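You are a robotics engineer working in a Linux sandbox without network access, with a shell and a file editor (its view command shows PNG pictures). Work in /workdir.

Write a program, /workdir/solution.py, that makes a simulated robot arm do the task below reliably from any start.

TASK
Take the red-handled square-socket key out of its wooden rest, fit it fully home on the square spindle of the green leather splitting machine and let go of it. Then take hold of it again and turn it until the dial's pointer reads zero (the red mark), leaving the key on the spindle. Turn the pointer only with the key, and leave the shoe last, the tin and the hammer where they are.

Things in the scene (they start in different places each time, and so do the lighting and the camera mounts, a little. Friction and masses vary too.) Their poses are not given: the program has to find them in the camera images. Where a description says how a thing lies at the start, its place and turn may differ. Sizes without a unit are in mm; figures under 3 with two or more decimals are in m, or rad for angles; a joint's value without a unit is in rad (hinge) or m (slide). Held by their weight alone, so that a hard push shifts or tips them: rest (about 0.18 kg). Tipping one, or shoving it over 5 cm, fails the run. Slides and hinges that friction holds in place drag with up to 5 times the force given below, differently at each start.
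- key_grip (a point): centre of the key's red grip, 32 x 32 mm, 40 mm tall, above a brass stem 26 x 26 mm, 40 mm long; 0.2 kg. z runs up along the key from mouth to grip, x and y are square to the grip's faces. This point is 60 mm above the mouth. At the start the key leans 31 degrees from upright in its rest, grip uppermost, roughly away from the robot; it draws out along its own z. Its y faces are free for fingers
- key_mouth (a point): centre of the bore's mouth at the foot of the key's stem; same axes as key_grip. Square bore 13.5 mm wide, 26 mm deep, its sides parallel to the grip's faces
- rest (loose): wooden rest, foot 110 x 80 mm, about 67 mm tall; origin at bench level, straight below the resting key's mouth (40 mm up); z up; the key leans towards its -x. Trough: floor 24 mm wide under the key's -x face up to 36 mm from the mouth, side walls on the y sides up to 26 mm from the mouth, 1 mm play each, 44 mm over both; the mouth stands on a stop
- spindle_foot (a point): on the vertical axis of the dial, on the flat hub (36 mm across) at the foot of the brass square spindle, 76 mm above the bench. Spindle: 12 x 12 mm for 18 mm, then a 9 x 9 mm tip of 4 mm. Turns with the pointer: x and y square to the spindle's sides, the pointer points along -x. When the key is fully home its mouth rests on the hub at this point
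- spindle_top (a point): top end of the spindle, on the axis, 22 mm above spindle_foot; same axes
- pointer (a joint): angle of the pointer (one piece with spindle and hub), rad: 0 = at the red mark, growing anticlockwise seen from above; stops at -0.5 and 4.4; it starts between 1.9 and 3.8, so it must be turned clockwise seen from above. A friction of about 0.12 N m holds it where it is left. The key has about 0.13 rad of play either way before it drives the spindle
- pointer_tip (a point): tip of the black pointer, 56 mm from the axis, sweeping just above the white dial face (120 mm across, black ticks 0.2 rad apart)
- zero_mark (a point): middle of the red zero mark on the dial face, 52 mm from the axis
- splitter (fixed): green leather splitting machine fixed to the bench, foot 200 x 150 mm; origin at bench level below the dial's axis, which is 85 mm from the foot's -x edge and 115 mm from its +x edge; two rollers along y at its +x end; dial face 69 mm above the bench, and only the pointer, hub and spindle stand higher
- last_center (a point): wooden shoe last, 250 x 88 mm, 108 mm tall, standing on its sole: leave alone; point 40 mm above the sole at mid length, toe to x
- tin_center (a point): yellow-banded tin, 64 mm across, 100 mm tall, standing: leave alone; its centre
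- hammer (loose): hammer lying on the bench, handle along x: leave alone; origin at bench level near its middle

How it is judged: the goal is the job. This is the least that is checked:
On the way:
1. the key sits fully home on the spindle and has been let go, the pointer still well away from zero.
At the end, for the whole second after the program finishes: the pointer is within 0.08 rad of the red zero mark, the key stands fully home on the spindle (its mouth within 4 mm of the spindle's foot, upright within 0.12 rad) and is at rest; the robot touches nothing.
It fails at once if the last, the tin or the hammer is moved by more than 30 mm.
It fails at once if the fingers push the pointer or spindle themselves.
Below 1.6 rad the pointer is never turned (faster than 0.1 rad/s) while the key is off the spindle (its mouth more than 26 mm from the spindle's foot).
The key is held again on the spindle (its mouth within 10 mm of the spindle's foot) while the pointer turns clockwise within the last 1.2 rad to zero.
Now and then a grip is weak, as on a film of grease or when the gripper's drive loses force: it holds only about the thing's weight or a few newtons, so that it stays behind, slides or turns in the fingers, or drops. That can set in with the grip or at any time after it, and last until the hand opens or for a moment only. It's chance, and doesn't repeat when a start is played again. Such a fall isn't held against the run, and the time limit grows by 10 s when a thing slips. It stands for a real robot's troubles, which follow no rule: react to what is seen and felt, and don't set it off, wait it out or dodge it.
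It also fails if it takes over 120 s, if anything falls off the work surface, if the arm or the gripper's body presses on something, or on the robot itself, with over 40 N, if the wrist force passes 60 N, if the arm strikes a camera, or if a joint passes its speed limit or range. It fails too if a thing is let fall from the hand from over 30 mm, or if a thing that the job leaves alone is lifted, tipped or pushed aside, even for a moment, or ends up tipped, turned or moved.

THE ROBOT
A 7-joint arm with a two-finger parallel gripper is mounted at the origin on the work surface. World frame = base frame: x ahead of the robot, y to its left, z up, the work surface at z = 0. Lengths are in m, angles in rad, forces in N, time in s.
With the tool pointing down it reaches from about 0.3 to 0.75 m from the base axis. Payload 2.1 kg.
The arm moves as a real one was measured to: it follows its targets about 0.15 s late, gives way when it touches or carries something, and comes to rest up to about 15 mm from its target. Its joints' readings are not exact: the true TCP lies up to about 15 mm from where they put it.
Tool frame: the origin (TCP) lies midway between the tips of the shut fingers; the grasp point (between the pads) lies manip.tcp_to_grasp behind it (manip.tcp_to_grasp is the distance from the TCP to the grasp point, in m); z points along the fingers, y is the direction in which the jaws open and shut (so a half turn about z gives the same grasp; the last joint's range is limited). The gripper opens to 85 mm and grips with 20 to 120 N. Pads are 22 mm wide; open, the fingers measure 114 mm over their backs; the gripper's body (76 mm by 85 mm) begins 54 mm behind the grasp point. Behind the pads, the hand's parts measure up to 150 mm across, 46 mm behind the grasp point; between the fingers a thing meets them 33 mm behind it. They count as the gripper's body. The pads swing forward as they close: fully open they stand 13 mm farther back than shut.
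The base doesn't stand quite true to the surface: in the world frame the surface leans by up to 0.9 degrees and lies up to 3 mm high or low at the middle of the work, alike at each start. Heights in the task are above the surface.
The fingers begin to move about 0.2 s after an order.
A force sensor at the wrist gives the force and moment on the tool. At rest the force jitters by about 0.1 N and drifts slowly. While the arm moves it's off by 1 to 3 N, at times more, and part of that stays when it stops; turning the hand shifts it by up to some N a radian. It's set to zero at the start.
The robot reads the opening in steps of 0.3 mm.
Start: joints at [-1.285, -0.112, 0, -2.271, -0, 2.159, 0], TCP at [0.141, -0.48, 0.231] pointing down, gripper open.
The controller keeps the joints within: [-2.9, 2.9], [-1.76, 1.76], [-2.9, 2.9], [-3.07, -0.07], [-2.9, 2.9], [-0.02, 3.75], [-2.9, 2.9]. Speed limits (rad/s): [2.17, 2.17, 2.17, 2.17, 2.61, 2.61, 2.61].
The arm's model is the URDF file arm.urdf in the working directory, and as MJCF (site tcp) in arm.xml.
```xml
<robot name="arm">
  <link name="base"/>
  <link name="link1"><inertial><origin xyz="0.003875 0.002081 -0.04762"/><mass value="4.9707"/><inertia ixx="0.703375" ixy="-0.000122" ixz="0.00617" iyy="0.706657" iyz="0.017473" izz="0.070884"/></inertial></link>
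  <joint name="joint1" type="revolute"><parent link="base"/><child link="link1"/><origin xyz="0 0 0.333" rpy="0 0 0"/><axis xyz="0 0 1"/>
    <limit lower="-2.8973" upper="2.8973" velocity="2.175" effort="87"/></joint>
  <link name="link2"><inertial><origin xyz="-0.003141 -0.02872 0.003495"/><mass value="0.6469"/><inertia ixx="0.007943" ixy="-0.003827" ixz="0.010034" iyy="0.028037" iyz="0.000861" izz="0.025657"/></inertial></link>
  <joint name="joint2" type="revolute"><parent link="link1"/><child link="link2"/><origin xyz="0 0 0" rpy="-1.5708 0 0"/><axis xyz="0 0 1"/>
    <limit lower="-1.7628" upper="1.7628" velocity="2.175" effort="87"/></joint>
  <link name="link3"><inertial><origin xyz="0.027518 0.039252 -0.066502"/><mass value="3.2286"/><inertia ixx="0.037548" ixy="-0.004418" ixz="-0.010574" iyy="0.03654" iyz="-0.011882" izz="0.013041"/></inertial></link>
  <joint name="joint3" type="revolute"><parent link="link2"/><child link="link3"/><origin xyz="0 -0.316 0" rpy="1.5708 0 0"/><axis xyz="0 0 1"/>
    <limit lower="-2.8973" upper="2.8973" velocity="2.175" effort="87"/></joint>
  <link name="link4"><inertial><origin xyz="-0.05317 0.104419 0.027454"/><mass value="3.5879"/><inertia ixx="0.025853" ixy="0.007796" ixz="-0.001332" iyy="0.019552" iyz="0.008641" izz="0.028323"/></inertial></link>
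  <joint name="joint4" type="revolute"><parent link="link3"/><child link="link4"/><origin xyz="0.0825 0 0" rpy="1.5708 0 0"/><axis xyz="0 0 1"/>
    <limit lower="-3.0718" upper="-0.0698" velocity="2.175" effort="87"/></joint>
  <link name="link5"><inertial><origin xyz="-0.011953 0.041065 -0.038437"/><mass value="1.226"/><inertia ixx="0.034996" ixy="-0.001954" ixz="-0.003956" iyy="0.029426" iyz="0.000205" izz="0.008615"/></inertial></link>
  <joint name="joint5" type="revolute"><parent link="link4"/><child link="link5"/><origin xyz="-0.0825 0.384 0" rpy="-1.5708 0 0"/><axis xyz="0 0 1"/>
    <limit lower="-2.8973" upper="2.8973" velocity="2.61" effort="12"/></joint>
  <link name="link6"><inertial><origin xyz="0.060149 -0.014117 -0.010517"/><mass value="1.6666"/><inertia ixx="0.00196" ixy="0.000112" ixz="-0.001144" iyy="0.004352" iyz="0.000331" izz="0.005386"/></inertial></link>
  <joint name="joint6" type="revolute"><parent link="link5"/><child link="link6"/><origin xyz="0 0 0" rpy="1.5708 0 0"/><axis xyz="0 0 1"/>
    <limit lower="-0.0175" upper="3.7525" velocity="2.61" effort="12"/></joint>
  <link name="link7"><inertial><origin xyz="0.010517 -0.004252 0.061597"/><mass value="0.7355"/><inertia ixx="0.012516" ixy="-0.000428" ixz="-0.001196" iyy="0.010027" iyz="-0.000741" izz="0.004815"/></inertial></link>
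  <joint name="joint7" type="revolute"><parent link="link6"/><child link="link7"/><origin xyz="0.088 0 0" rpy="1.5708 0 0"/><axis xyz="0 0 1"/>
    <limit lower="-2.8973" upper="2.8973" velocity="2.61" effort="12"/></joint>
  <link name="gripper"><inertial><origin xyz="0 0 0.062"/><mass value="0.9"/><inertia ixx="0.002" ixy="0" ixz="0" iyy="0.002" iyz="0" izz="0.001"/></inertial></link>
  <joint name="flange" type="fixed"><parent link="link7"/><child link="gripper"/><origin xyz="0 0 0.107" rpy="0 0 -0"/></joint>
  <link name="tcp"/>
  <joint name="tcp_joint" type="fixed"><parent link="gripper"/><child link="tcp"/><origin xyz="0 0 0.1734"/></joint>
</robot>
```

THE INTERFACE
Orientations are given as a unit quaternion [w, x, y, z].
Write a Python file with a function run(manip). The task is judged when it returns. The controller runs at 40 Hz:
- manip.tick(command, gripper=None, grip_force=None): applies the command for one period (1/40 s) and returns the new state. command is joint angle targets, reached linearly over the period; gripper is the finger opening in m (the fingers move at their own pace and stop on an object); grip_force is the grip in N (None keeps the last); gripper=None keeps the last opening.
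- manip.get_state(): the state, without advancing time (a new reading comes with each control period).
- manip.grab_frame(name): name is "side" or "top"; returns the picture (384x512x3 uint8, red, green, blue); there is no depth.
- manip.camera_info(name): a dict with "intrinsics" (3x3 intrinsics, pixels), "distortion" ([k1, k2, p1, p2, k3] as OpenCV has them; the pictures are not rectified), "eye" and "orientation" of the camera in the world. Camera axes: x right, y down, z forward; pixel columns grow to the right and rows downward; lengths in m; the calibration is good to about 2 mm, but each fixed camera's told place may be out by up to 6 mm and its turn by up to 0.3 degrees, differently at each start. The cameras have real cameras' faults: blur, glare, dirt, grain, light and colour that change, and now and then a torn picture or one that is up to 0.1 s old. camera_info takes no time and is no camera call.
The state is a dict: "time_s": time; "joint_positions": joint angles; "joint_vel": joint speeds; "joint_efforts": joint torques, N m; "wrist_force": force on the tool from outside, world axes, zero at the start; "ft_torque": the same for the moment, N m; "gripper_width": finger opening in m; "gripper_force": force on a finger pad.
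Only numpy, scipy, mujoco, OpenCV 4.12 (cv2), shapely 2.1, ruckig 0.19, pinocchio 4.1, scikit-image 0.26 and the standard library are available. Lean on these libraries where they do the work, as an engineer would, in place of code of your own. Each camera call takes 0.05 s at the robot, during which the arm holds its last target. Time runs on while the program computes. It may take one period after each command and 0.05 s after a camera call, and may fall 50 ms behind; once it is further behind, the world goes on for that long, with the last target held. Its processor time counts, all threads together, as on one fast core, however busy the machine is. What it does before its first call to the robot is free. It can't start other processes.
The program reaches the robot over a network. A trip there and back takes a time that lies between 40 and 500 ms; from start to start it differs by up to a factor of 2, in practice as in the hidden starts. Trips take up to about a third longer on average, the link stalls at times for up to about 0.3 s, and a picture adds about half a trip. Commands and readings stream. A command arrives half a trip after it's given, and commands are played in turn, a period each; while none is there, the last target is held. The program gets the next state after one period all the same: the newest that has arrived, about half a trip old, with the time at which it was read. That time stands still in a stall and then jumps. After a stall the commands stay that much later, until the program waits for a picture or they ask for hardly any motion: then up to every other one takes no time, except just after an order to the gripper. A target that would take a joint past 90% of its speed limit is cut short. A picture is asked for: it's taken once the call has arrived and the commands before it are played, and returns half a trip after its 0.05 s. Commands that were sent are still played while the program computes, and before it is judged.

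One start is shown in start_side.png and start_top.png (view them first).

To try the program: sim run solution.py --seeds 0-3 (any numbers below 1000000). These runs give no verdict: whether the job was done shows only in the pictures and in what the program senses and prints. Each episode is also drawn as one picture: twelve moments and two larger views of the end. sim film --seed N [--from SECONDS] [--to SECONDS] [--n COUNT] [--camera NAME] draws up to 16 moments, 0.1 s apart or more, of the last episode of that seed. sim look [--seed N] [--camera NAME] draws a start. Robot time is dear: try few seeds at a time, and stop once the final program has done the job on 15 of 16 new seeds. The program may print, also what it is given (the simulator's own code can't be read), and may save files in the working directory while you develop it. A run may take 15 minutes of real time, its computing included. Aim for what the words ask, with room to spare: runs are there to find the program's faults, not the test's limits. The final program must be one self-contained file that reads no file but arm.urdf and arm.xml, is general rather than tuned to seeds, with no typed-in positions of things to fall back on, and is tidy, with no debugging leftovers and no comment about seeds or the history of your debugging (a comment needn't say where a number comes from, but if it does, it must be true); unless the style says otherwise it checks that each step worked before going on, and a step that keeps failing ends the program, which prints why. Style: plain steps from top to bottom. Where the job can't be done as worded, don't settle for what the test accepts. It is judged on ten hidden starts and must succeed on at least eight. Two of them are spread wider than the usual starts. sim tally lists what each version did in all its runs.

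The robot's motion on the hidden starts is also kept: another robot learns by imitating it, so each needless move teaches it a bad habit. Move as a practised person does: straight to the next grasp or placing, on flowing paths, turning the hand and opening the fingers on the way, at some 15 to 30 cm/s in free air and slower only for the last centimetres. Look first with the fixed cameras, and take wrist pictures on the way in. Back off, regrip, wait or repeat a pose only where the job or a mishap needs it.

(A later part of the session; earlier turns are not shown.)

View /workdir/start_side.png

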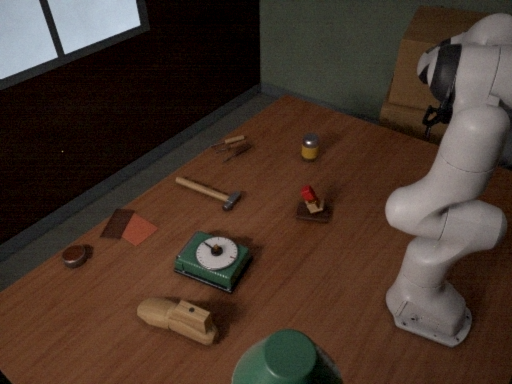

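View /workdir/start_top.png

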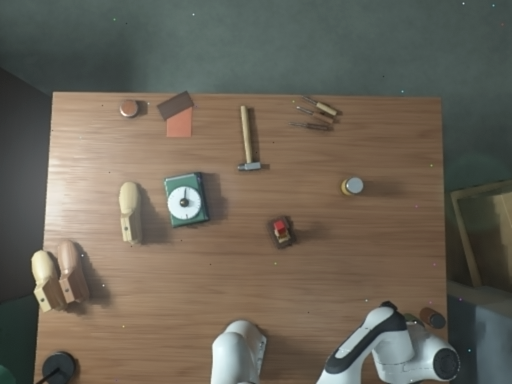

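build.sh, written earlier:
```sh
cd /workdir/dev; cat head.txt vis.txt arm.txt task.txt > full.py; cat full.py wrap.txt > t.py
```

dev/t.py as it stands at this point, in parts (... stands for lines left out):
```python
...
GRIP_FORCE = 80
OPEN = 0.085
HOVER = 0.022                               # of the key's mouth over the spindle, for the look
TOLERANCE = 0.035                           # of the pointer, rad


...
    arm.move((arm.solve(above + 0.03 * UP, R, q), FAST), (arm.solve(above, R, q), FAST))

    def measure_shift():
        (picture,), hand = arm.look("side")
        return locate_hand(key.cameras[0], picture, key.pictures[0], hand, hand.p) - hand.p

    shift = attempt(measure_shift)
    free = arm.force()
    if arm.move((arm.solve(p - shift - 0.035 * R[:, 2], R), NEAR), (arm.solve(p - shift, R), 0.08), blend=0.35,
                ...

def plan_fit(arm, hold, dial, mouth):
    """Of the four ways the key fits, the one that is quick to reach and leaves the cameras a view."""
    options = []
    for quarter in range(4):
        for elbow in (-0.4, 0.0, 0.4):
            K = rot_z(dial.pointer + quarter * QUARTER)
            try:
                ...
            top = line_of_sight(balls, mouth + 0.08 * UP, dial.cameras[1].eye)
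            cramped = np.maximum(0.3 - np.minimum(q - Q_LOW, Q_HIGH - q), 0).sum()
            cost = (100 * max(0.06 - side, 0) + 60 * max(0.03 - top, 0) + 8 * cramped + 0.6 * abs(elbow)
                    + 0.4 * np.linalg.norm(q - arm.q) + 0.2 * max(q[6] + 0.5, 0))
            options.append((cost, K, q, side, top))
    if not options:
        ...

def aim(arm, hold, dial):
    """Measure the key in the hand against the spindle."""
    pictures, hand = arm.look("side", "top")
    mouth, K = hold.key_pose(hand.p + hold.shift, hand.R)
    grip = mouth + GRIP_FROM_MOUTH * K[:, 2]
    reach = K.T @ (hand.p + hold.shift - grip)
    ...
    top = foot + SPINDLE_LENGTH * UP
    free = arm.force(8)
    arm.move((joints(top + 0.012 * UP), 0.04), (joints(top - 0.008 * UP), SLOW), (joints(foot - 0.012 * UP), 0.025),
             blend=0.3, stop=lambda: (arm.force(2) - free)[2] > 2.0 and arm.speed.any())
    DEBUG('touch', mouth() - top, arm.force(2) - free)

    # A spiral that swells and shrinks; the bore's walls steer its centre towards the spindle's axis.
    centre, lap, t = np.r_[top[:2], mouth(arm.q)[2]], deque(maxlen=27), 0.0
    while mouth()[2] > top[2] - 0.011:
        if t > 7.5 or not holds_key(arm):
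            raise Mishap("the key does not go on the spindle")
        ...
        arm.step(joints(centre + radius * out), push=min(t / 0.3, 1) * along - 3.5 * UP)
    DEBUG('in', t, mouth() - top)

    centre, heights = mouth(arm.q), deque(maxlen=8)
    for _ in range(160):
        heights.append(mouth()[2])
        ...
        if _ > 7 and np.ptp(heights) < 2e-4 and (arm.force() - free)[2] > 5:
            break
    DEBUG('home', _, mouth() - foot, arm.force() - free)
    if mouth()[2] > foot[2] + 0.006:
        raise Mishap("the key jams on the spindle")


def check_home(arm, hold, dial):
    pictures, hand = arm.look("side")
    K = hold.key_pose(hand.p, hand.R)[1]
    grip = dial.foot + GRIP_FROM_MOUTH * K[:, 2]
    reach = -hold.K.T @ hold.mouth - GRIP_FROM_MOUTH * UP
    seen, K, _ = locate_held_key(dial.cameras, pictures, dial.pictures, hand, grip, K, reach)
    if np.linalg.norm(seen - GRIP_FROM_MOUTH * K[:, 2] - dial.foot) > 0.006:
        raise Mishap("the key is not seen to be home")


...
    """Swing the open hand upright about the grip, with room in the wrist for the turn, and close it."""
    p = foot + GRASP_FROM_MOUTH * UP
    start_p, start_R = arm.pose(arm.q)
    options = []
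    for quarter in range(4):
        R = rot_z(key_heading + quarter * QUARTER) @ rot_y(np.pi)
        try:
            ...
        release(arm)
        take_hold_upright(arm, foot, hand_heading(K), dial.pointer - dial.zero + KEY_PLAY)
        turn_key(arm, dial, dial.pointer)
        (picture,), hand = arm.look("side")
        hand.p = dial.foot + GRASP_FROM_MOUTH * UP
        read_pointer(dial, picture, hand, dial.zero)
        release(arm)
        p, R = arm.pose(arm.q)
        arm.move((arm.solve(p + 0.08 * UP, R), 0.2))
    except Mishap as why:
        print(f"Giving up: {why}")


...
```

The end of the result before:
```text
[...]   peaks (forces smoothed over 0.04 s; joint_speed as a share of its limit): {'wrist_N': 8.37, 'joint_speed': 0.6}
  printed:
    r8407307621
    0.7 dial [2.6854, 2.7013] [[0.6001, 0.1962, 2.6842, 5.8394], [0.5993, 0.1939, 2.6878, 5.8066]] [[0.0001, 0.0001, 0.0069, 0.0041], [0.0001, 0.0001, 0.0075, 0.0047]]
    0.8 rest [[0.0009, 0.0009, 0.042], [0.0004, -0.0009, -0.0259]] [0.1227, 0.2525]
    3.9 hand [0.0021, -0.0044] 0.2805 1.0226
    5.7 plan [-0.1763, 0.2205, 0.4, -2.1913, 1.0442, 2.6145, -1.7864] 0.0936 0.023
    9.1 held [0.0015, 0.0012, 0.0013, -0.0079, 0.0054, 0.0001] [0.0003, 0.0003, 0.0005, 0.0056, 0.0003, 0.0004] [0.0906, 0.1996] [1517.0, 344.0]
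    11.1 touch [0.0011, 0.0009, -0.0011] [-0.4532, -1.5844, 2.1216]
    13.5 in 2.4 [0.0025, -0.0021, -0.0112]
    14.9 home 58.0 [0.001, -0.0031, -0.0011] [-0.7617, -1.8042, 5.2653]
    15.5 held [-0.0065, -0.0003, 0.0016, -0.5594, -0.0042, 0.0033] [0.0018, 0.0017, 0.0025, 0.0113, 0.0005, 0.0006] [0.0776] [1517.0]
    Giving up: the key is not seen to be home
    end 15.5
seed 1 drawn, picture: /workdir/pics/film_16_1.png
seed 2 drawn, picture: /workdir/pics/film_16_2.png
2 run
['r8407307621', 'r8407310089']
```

View /tmp/z.png

View /tmp/a1.png

View /tmp/a0.png

View /workdir/pics/film_16_1.png

View /workdir/pics/film_16_2.png

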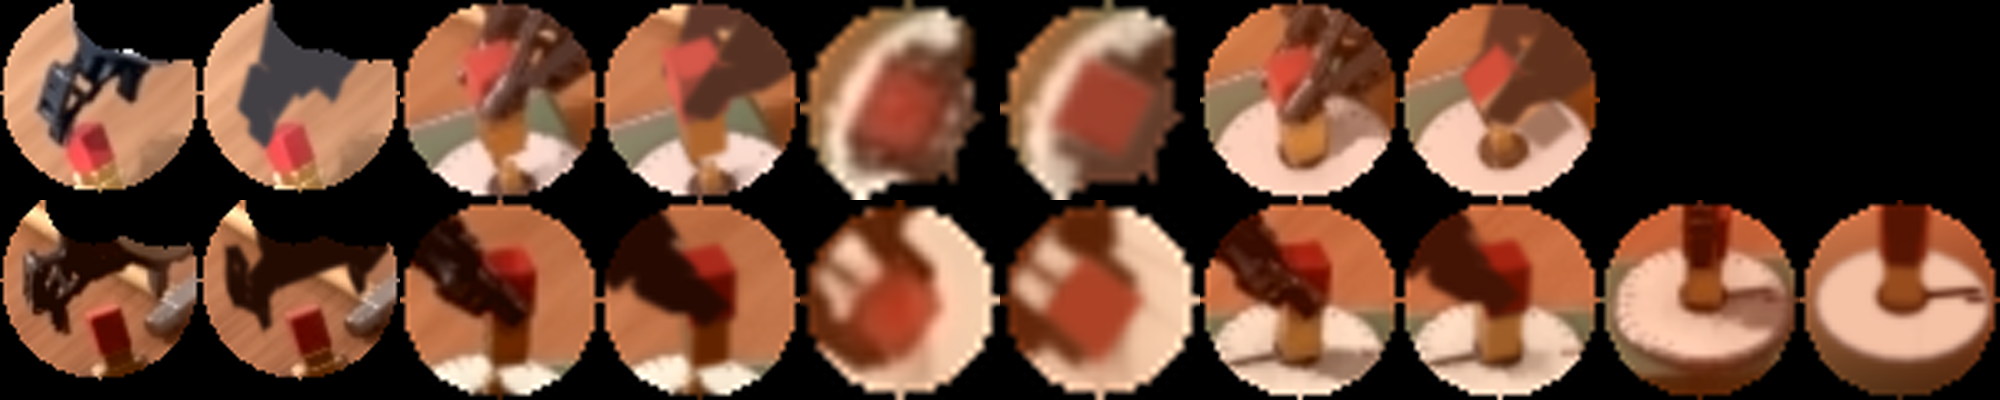

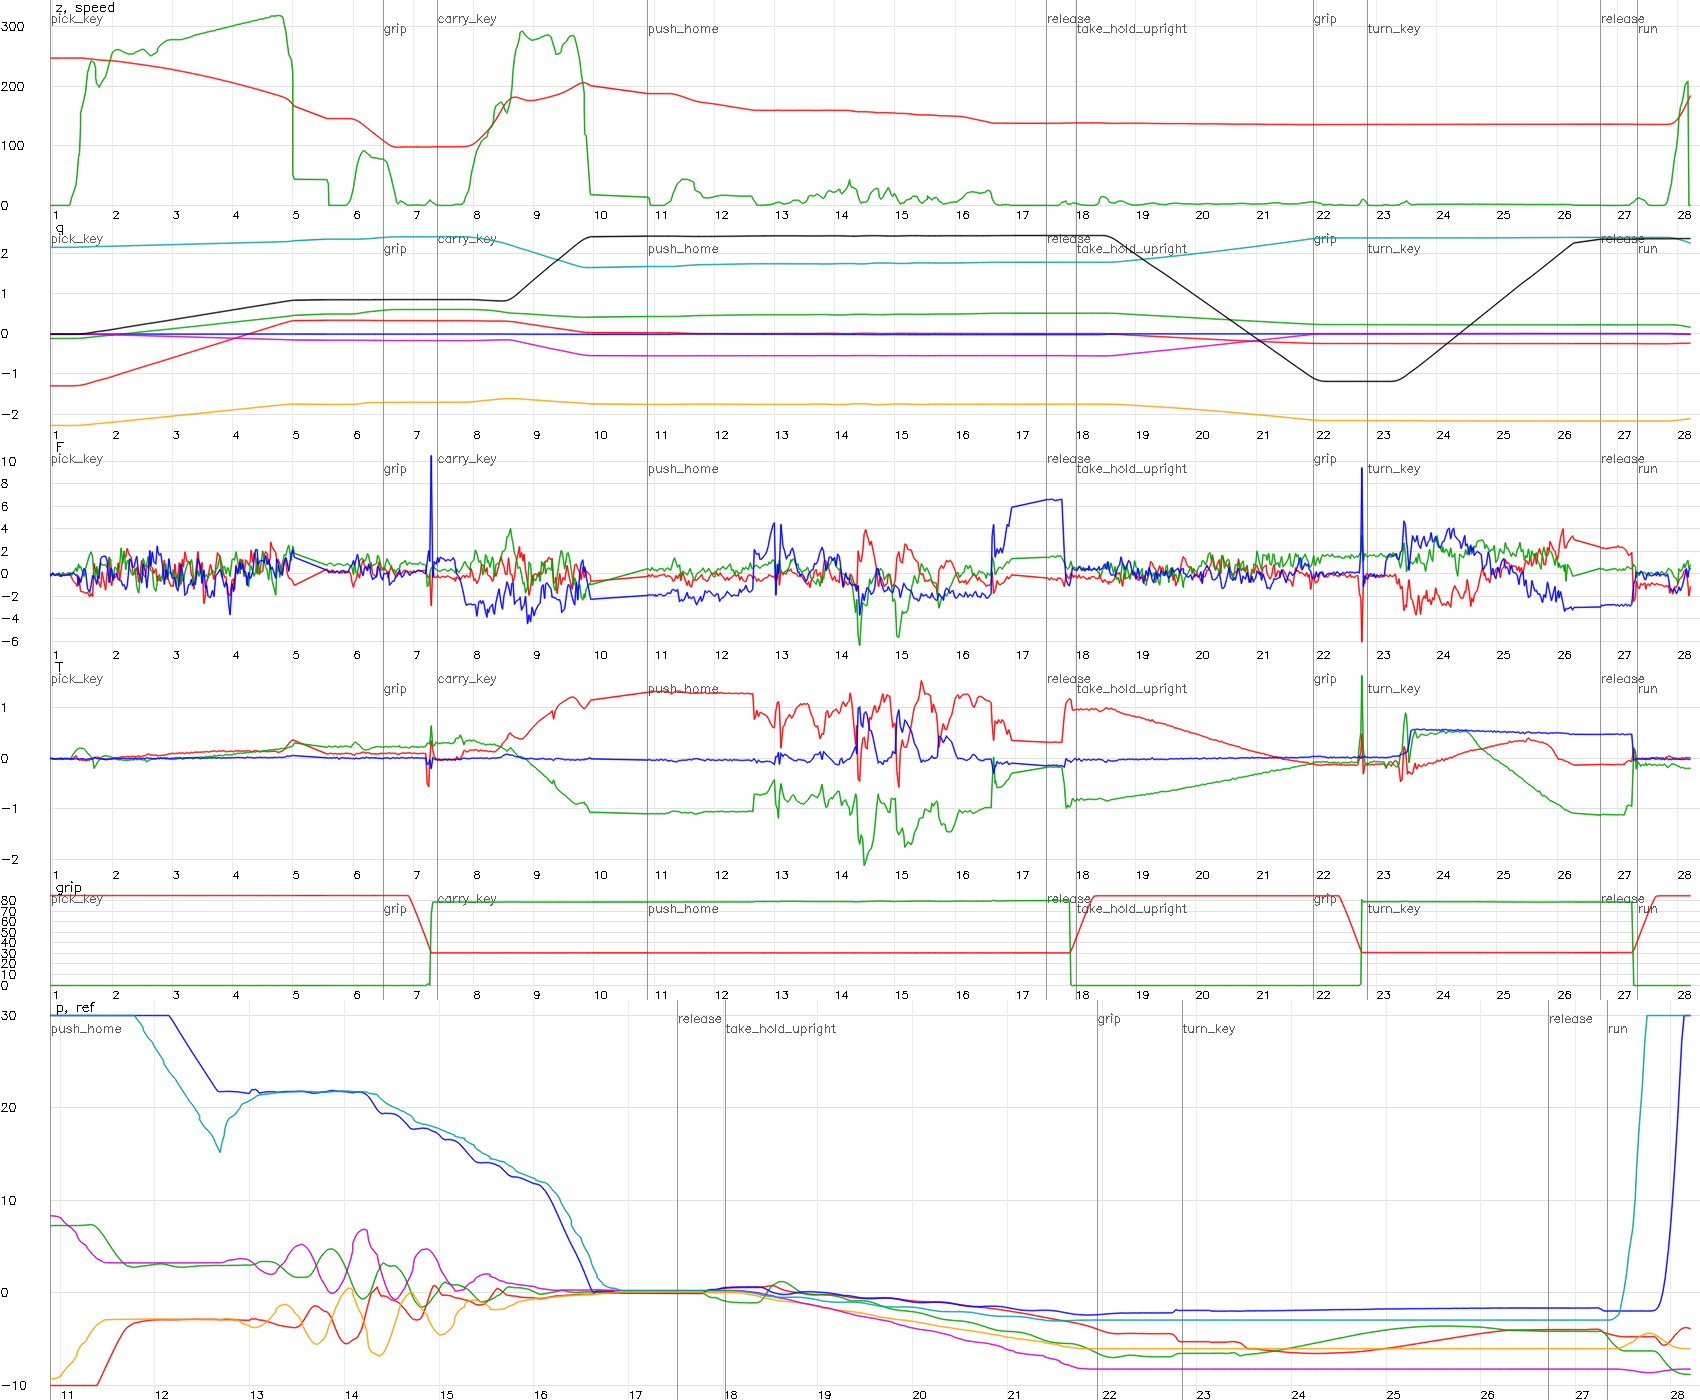

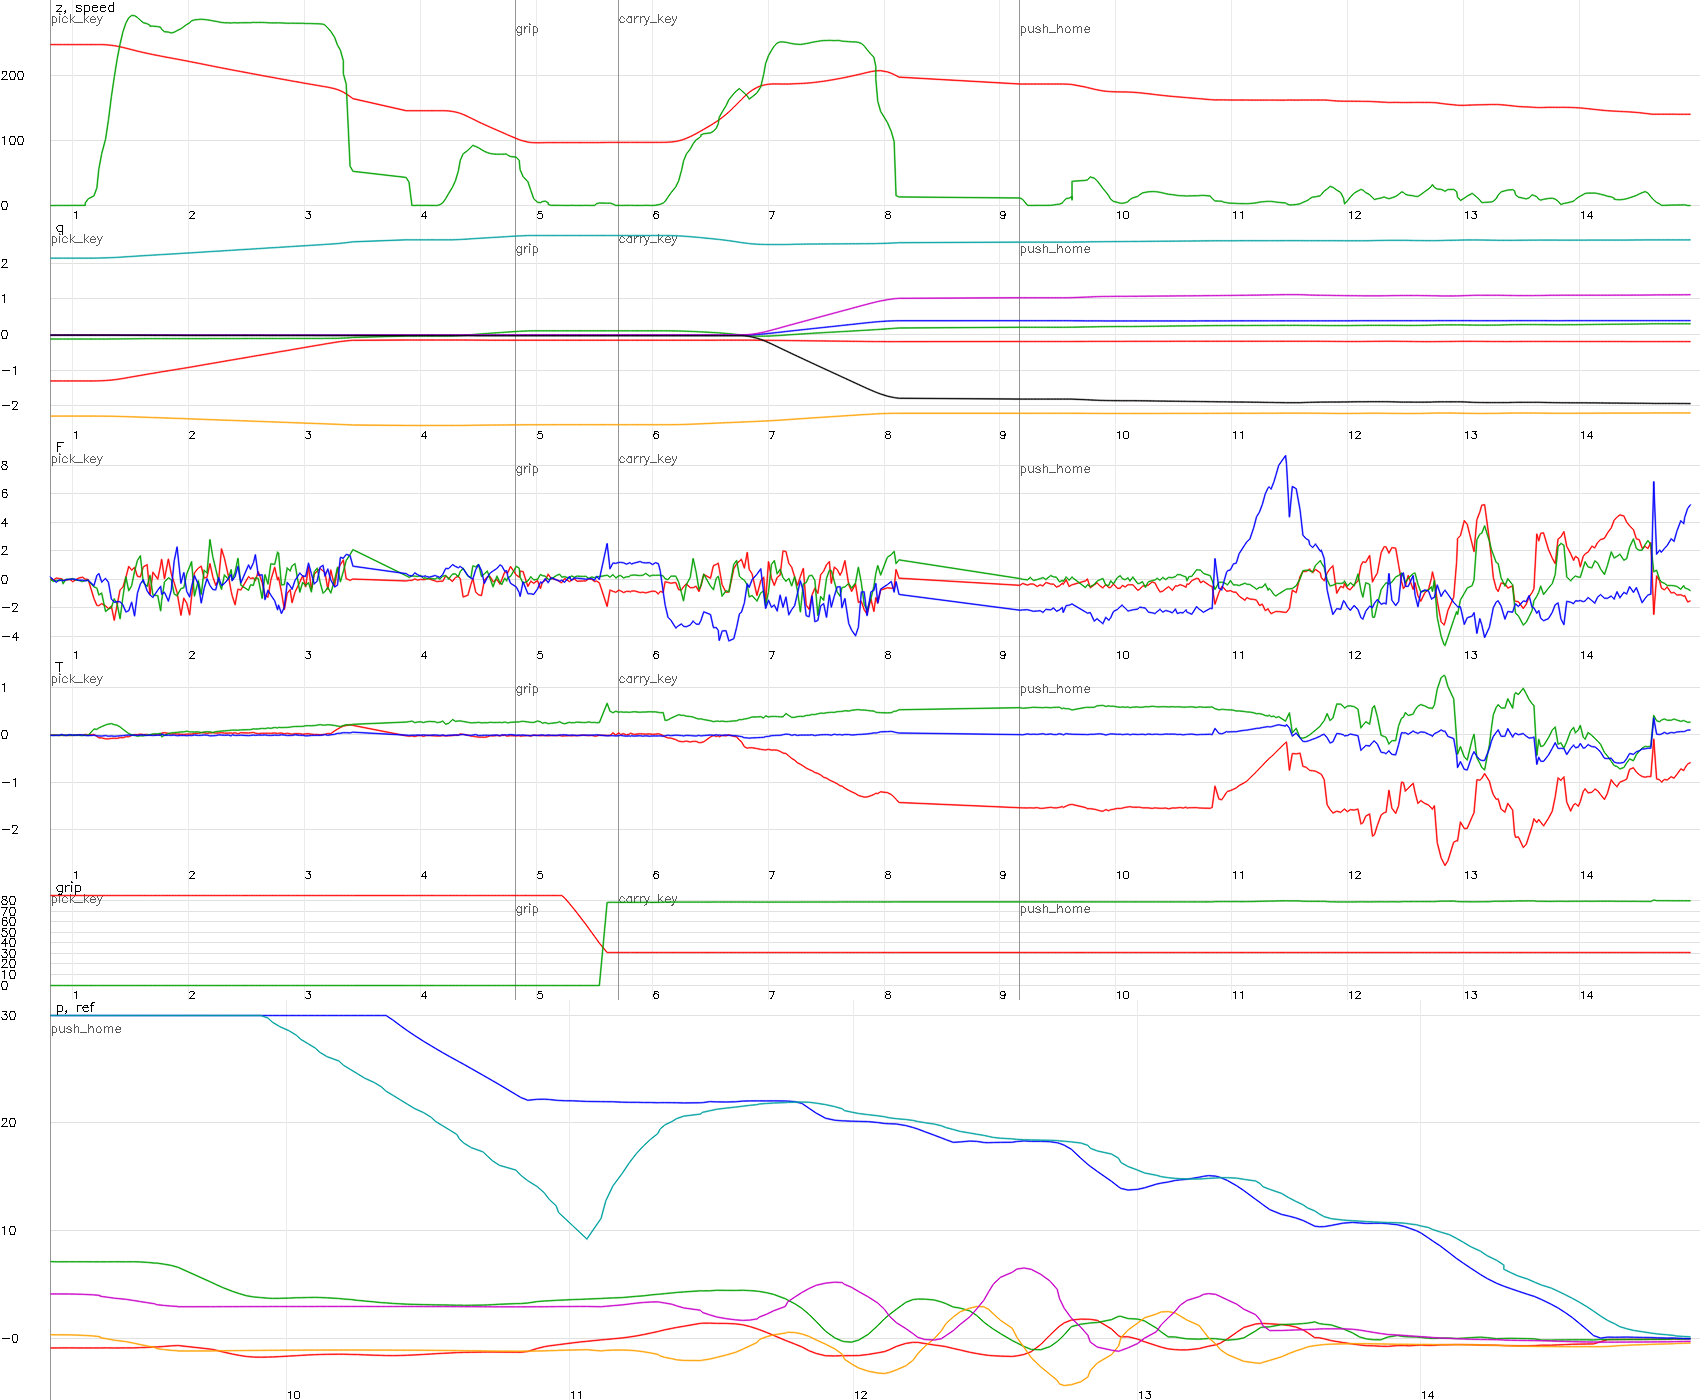

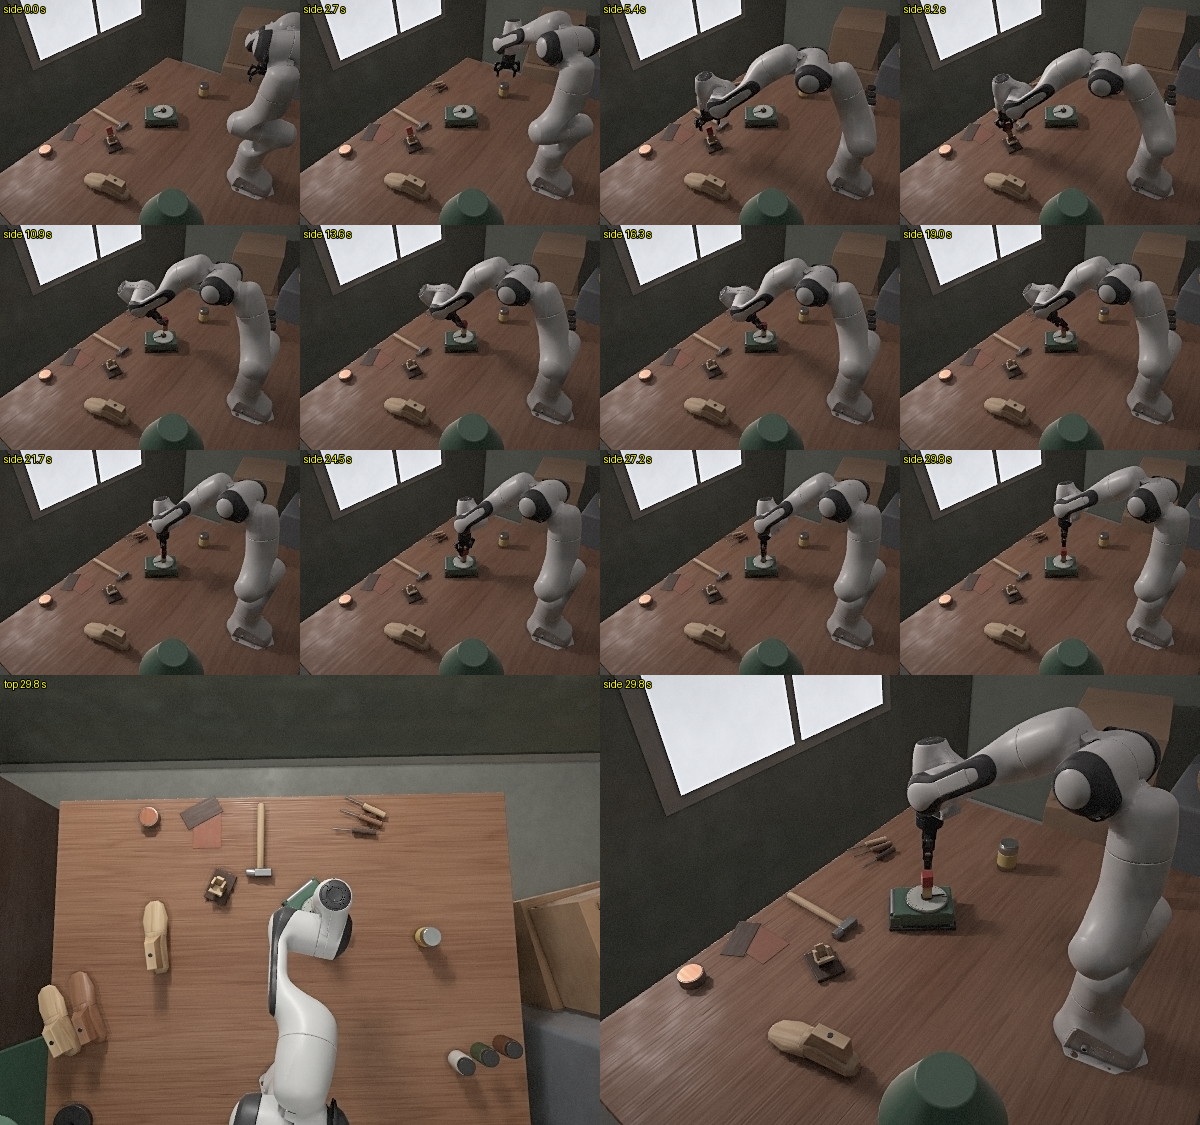

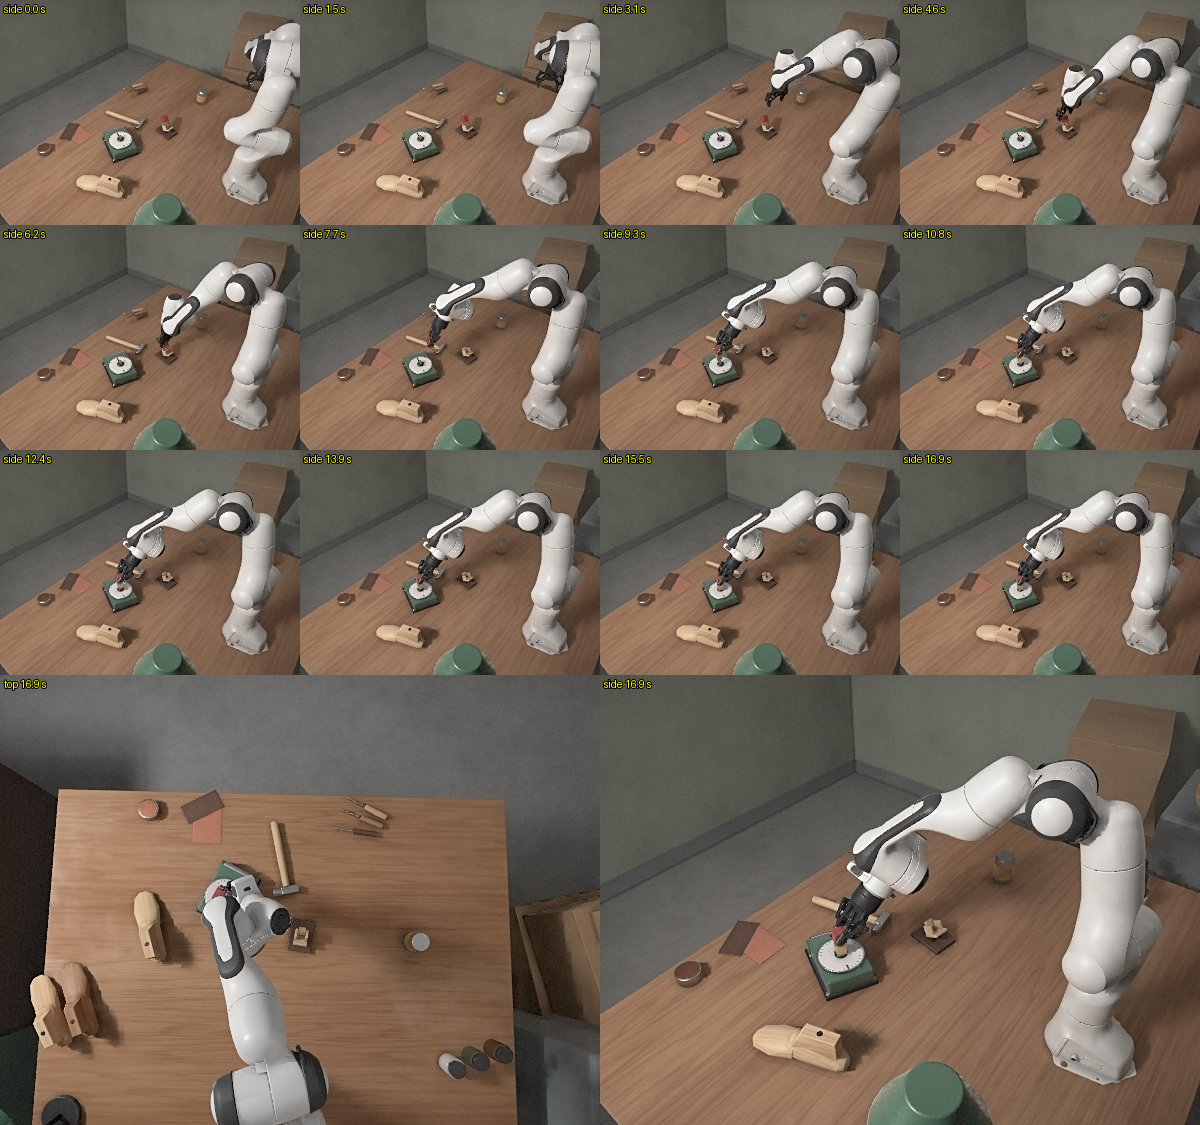

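```bash
cd /workdir; python - <<'E'
s=open('dev/task.txt').read()
s=s.replace("""0.2 * max(q[6] + 0.5, 0))""","""0.8 * max(q[6] + turn - 2.7, 0))""")
s=s.replace("""    options = []
    for quarter in range(4):
        for elbow""","""    turn = dial.pointer - dial.zero + KEY_PLAY
    options = []
    for quarter in range(4):
        for elbow""")
s=s.replace("""    shift = attempt(measure_shift)""","""    arm.hold(SETTLE)
    shift = attempt(measure_shift)""")
s=s.replace("""    pictures, hand = arm.look("side", "top")
    mouth, K""","""    arm.hold(SETTLE)
    pictures, hand = arm.look("side", "top")
    mouth, K""")
s=s.replace("TOLERANCE =","SETTLE = 0.2\nTOLERANCE =")
s=s.replace("[2] > 2.0 and arm.speed.any())","[2] > 1.6 and mouth()[2] < top[2] + 0.008)")
s=s.replace("    while mouth()[2] > top[2] - 0.011:","    inside = max(mouth()[2] - 0.0058, top[2] - 0.011)\n    while mouth()[2] > inside:")
a=s.index("    centre, heights = mouth"); b=s.index("    if mouth()[2] > foot[2] + 0.006")
s=s[:a]+"""    axis = mouth()[:2]
    arm.move((joints(np.r_[axis, foot[2]]), 0.03), blend=0.3, push=-3.5 * UP)
    arm.move((joints(np.r_[axis, foot[2] - 0.005]), 0.02), blend=0.2, push=-5 * UP)
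    DEBUG('home', mouth() - foot, arm.force() - free)
"""+s[s.index("def check_home")-2:]
s=s.replace("""    if np.linalg.norm(seen - GRIP_FROM_MOUTH * K[:, 2] - dial.foot) > 0.006:
        raise Mishap("the key is not seen to be home")""","""    DEBUG('truth', hold.key_pose(hand.p, hand.R)[0] - dial.foot + hold.shift, hold.shift, hold.mouth @ hold.K)""")
s=s.replace("""        (picture,), hand = arm.look("side")
        hand.p =""","""        arm.hold(SETTLE, -2 * UP)
        (picture,), hand = arm.look("side")
        hand.p =""")
s=s.replace("""0.08 * UP, R), 0.2))
""","""0.08 * UP, R), 0.2))
        AUDIT(arm, dial)
""")
open('dev/task.txt','w').write(s)
s=open('dev/wrap.txt').read()
s+='''
def AUDIT(arm,dial):
    q=arm.q.copy(); q[1]-=.3; q2=q.copy(); q2[0]-=.8; arm.move((q,.4),(q2,.5)); pics,hand=arm.look('side','top'); o=[]
    for cam,im in zip(dial.cameras,pics):
        ev=pointer_evidence(cam,im,dial.foot[:2]); g=dial.zero+wrap(HEADINGS[ev.argmax()]-dial.zero); P=Patch(cam,im,dial.foot-.007*UP,.069)
        K=rot_z(hand_heading(arm.pose(q)[1])); mod=lambda x,eye:dial_model(x[:2],dial.zero,x[2])[:-2]+key_model(np.r_[x[:2],HUB_HEIGHT],K,eye)
        x,e=fit([P],mod,np.r_[dial.foot[:2],g],[.0005,.0005,.1]); o.append(x[2]-dial.zero); _LOG['SH'].append((P.pixels,P.rgb,P.paint(mod(x,cam.eye))))
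    DEBUG('AUDIT',o)
'''
open('dev/wrap.txt','w').write(s)
E
sh dev/build.sh; sim run dev/t.py --seeds 2-5 | grep -v -e ' dial ' -e ' rest '; python dev/view.py 4
```

View /tmp/z.png

```text
seed 2: ran (28.39 s, 0.83 s of it while the program computed)
  peaks (forces smoothed over 0.04 s; joint_speed as a share of its limit): {'wrist_N': 7.79, 'joint_speed': 0.6}
  printed:
    r8524273482
    4.1 hand [0.002, -0.0039] 0.2824 1.0255
    6.0 plan [-0.1765, 0.2202, 0.4, -2.1929, 1.0464, 2.6151, -1.7889] 0.0939 0.0236
    9.5 held [0.0022, 0.0015, -0.0006, -0.013, 0.006, 0.0003] [0.0003, 0.0002, 0.0004, 0.0056, 0.0003, 0.0004] [0.1053, 0.1894] [1517.0, 363.0]
    11.3 touch [0.0, 0.0005, -0.0029] [-1.3045, 0.3132, 3.3903]
    13.7 in 2.425 [0.0027, -0.0018, -0.009]
    15.0 home [0.0023, -0.0024, -0.003] [-1.2759, -0.3707, 3.3513]
    15.6 held [-0.0067, 0.0003, 0.0019, -0.5787, -0.0047, 0.0034] [0.0018, 0.0017, 0.0025, 0.0106, 0.0005, 0.0006] [0.0854] [1517.0]
    15.6 truth [0.0025, -0.0023, -0.0031] [-0.0017, -0.0014, -0.0036] [-0.0052, -0.0, -0.0636]
    22.2 turn 0.0 -3.2704
    22.8 pointer [-0.0001, 0.0003] 0.1533 0.0049 exp 0.0 0.1534 [0.0001, 0.0001, 0.0047, 0.0009] 0.2661
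    26.9 AUDIT [0.1437, 0.1736]
    end 26.9
seed 3: ran (28.22 s, 0.75 s of it while the program computed)
  peaks (forces smoothed over 0.04 s; joint_speed as a share of its limit): {'wrist_N': 9.06, 'joint_speed': 0.6}
  printed:
    r8524257549
    5.2 hand [-0.0054, -0.0058] 0.3052 0.5405
    7.2 plan [-0.397, 0.2622, 0.0, -2.038, 0.7258, 1.9532, -2.263] 0.1088 0.0309
    11.9 held [0.0038, 0.0046, 0.0064, 0.0128, 0.0028, -0.0011] [0.0003, 0.0004, 0.0005, 0.0078, 0.0005, 0.0005] [0.2106, 0.1974] [1257.0, 439.0]
    14.6 touch [0.0, -0.0001, -0.0186] [0.0685, -0.591, 1.7013]
    14.6 in 0.0 [0.0, -0.0001, -0.0186]
    15.5 home [0.0007, 0.0007, 0.0032] [0.6295, -0.2004, 5.9487]
    16.2 held [0.0001, 0.0005, 0.0015, -0.0081, 0.0025, 0.0017] [0.0016, 0.0023, 0.0023, 0.0119, 0.0007, 0.0007] [0.1361] [1257.0]
    16.2 truth [0.0007, 0.0007, 0.003] [-0.0033, -0.0011, 0.0024] [-0.0026, -0.0, -0.0619]
    22.1 turn 0.0 -3.1016
    22.7 pointer [-0.0002, 0.0001] 0.1318 0.0021 exp 0.0 0.1326 [0.0002, 0.0002, 0.009, 0.001] 0.1944
    26.8 AUDIT [0.139, 0.1301]
    end 26.8
seed 4: ran (26.11 s, 0.83 s of it while the program computed)
  peaks (forces smoothed over 0.04 s; joint_speed as a share of its limit): {'wrist_N': 7.32, 'joint_speed': 0.6}
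  printed:
    r8524255149
    3.7 hand [0.0014, -0.011] 0.3742 0.886
    5.7 plan [-0.0314, 0.1467, 0.0, -2.2106, 0.9173, 2.2072, -2.0814] 0.103 -0.0036
    9.2 held [-0.0008, 0.009, 0.0049, 0.0091, 0.0119, 0.0009] [0.0003, 0.0003, 0.0005, 0.0056, 0.0004, 0.0005] [0.1383, 0.6501] [1517.0, 276.0]
    11.1 touch [0.0, 0.0002, -0.0026] [-0.1298, -0.5806, 2.3564]
    12.2 in 1.075 [0.0017, -0.0004, -0.0084]
    13.4 home [0.0023, -0.0013, -0.0022] [-0.2143, -0.9555, 6.2009]
    13.9 held [-0.0017, 0.0031, 0.0034, -0.0808, 0.0007, -0.0023] [0.0017, 0.0018, 0.0024, 0.01, 0.0006, 0.0008] [0.105] [1517.0]
    13.9 truth [0.0024, -0.0011, -0.0022] [-0.0084, 0.0015, -0.0026] [-0.0105, 0.0, -0.0645]
    20.2 turn 0.0 -3.4899
    20.8 pointer [-0.0003, 0.0004] 0.1741 0.003 exp 0.0 0.1595 [0.0001, 0.0001, 0.0052, 0.001] 0.2971
    24.6 AUDIT [0.1801, 0.1606]
    end 24.6
seed 5: ran (31.62 s, 0.8 s of it while the program computed)
  peaks (forces smoothed over 0.04 s; joint_speed as a share of its limit): {'wrist_N': 13.65, 'joint_speed': 0.6}
  printed:
    r8524382866
    5.7 hand [-0.0088, -0.0013] 0.2921 0.8402
    7.7 plan [-0.3396, -0.0498, 0.0, -2.534, 1.5268, 2.8507, -1.8893] 0.0699 0.0385
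    12.3 held [0.0024, 0.0139, 0.0044, -0.0079, 0.0098, 0.0002] [0.0003, 0.0003, 0.0005, 0.0068, 0.0005, 0.0006] [0.2447, 0.0959] [1257.0, 441.0]
    14.1 touch [0.0005, 0.0006, 0.0005] [-0.6142, 0.0128, 2.5707]
    15.8 in 1.75 [0.0017, -0.0021, -0.0053]
    17.2 home [0.0013, -0.0026, 0.0002] [-6.1848, 1.3728, 8.1551]
    17.9 held [0.0018, -0.0015, -0.0011, -0.0053, 0.0061, 0.0071] [0.0015, 0.0024, 0.0023, 0.0101, 0.0007, 0.0007] [0.1802] [1129.0]
    17.9 truth [0.0014, -0.0029, 0.0] [-0.0125, 0.0057, 0.006] [-0.0091, 0.0, -0.0625]
    25.3 turn 0.0 -3.8605
    26.0 pointer [0.0005, 0.0002] 0.1963 0.0013 exp 0.0 0.1831 [0.0003, 0.0003, 0.019, 0.0013] 0.2535
    30.1 AUDIT [0.1858, 0.1875]
    end 30.1
seed 2 drawn, picture: /workdir/pics/film_20_2.png
seed 3 drawn, picture: /workdir/pics/film_20_3.png
seed 4 drawn, picture: /workdir/pics/film_20_4.png
seed 5 drawn, picture: /workdir/pics/film_20_5.png
4 run
['r8524255149', 'r8524257549', 'r8524273482', 'r8524382866']
```

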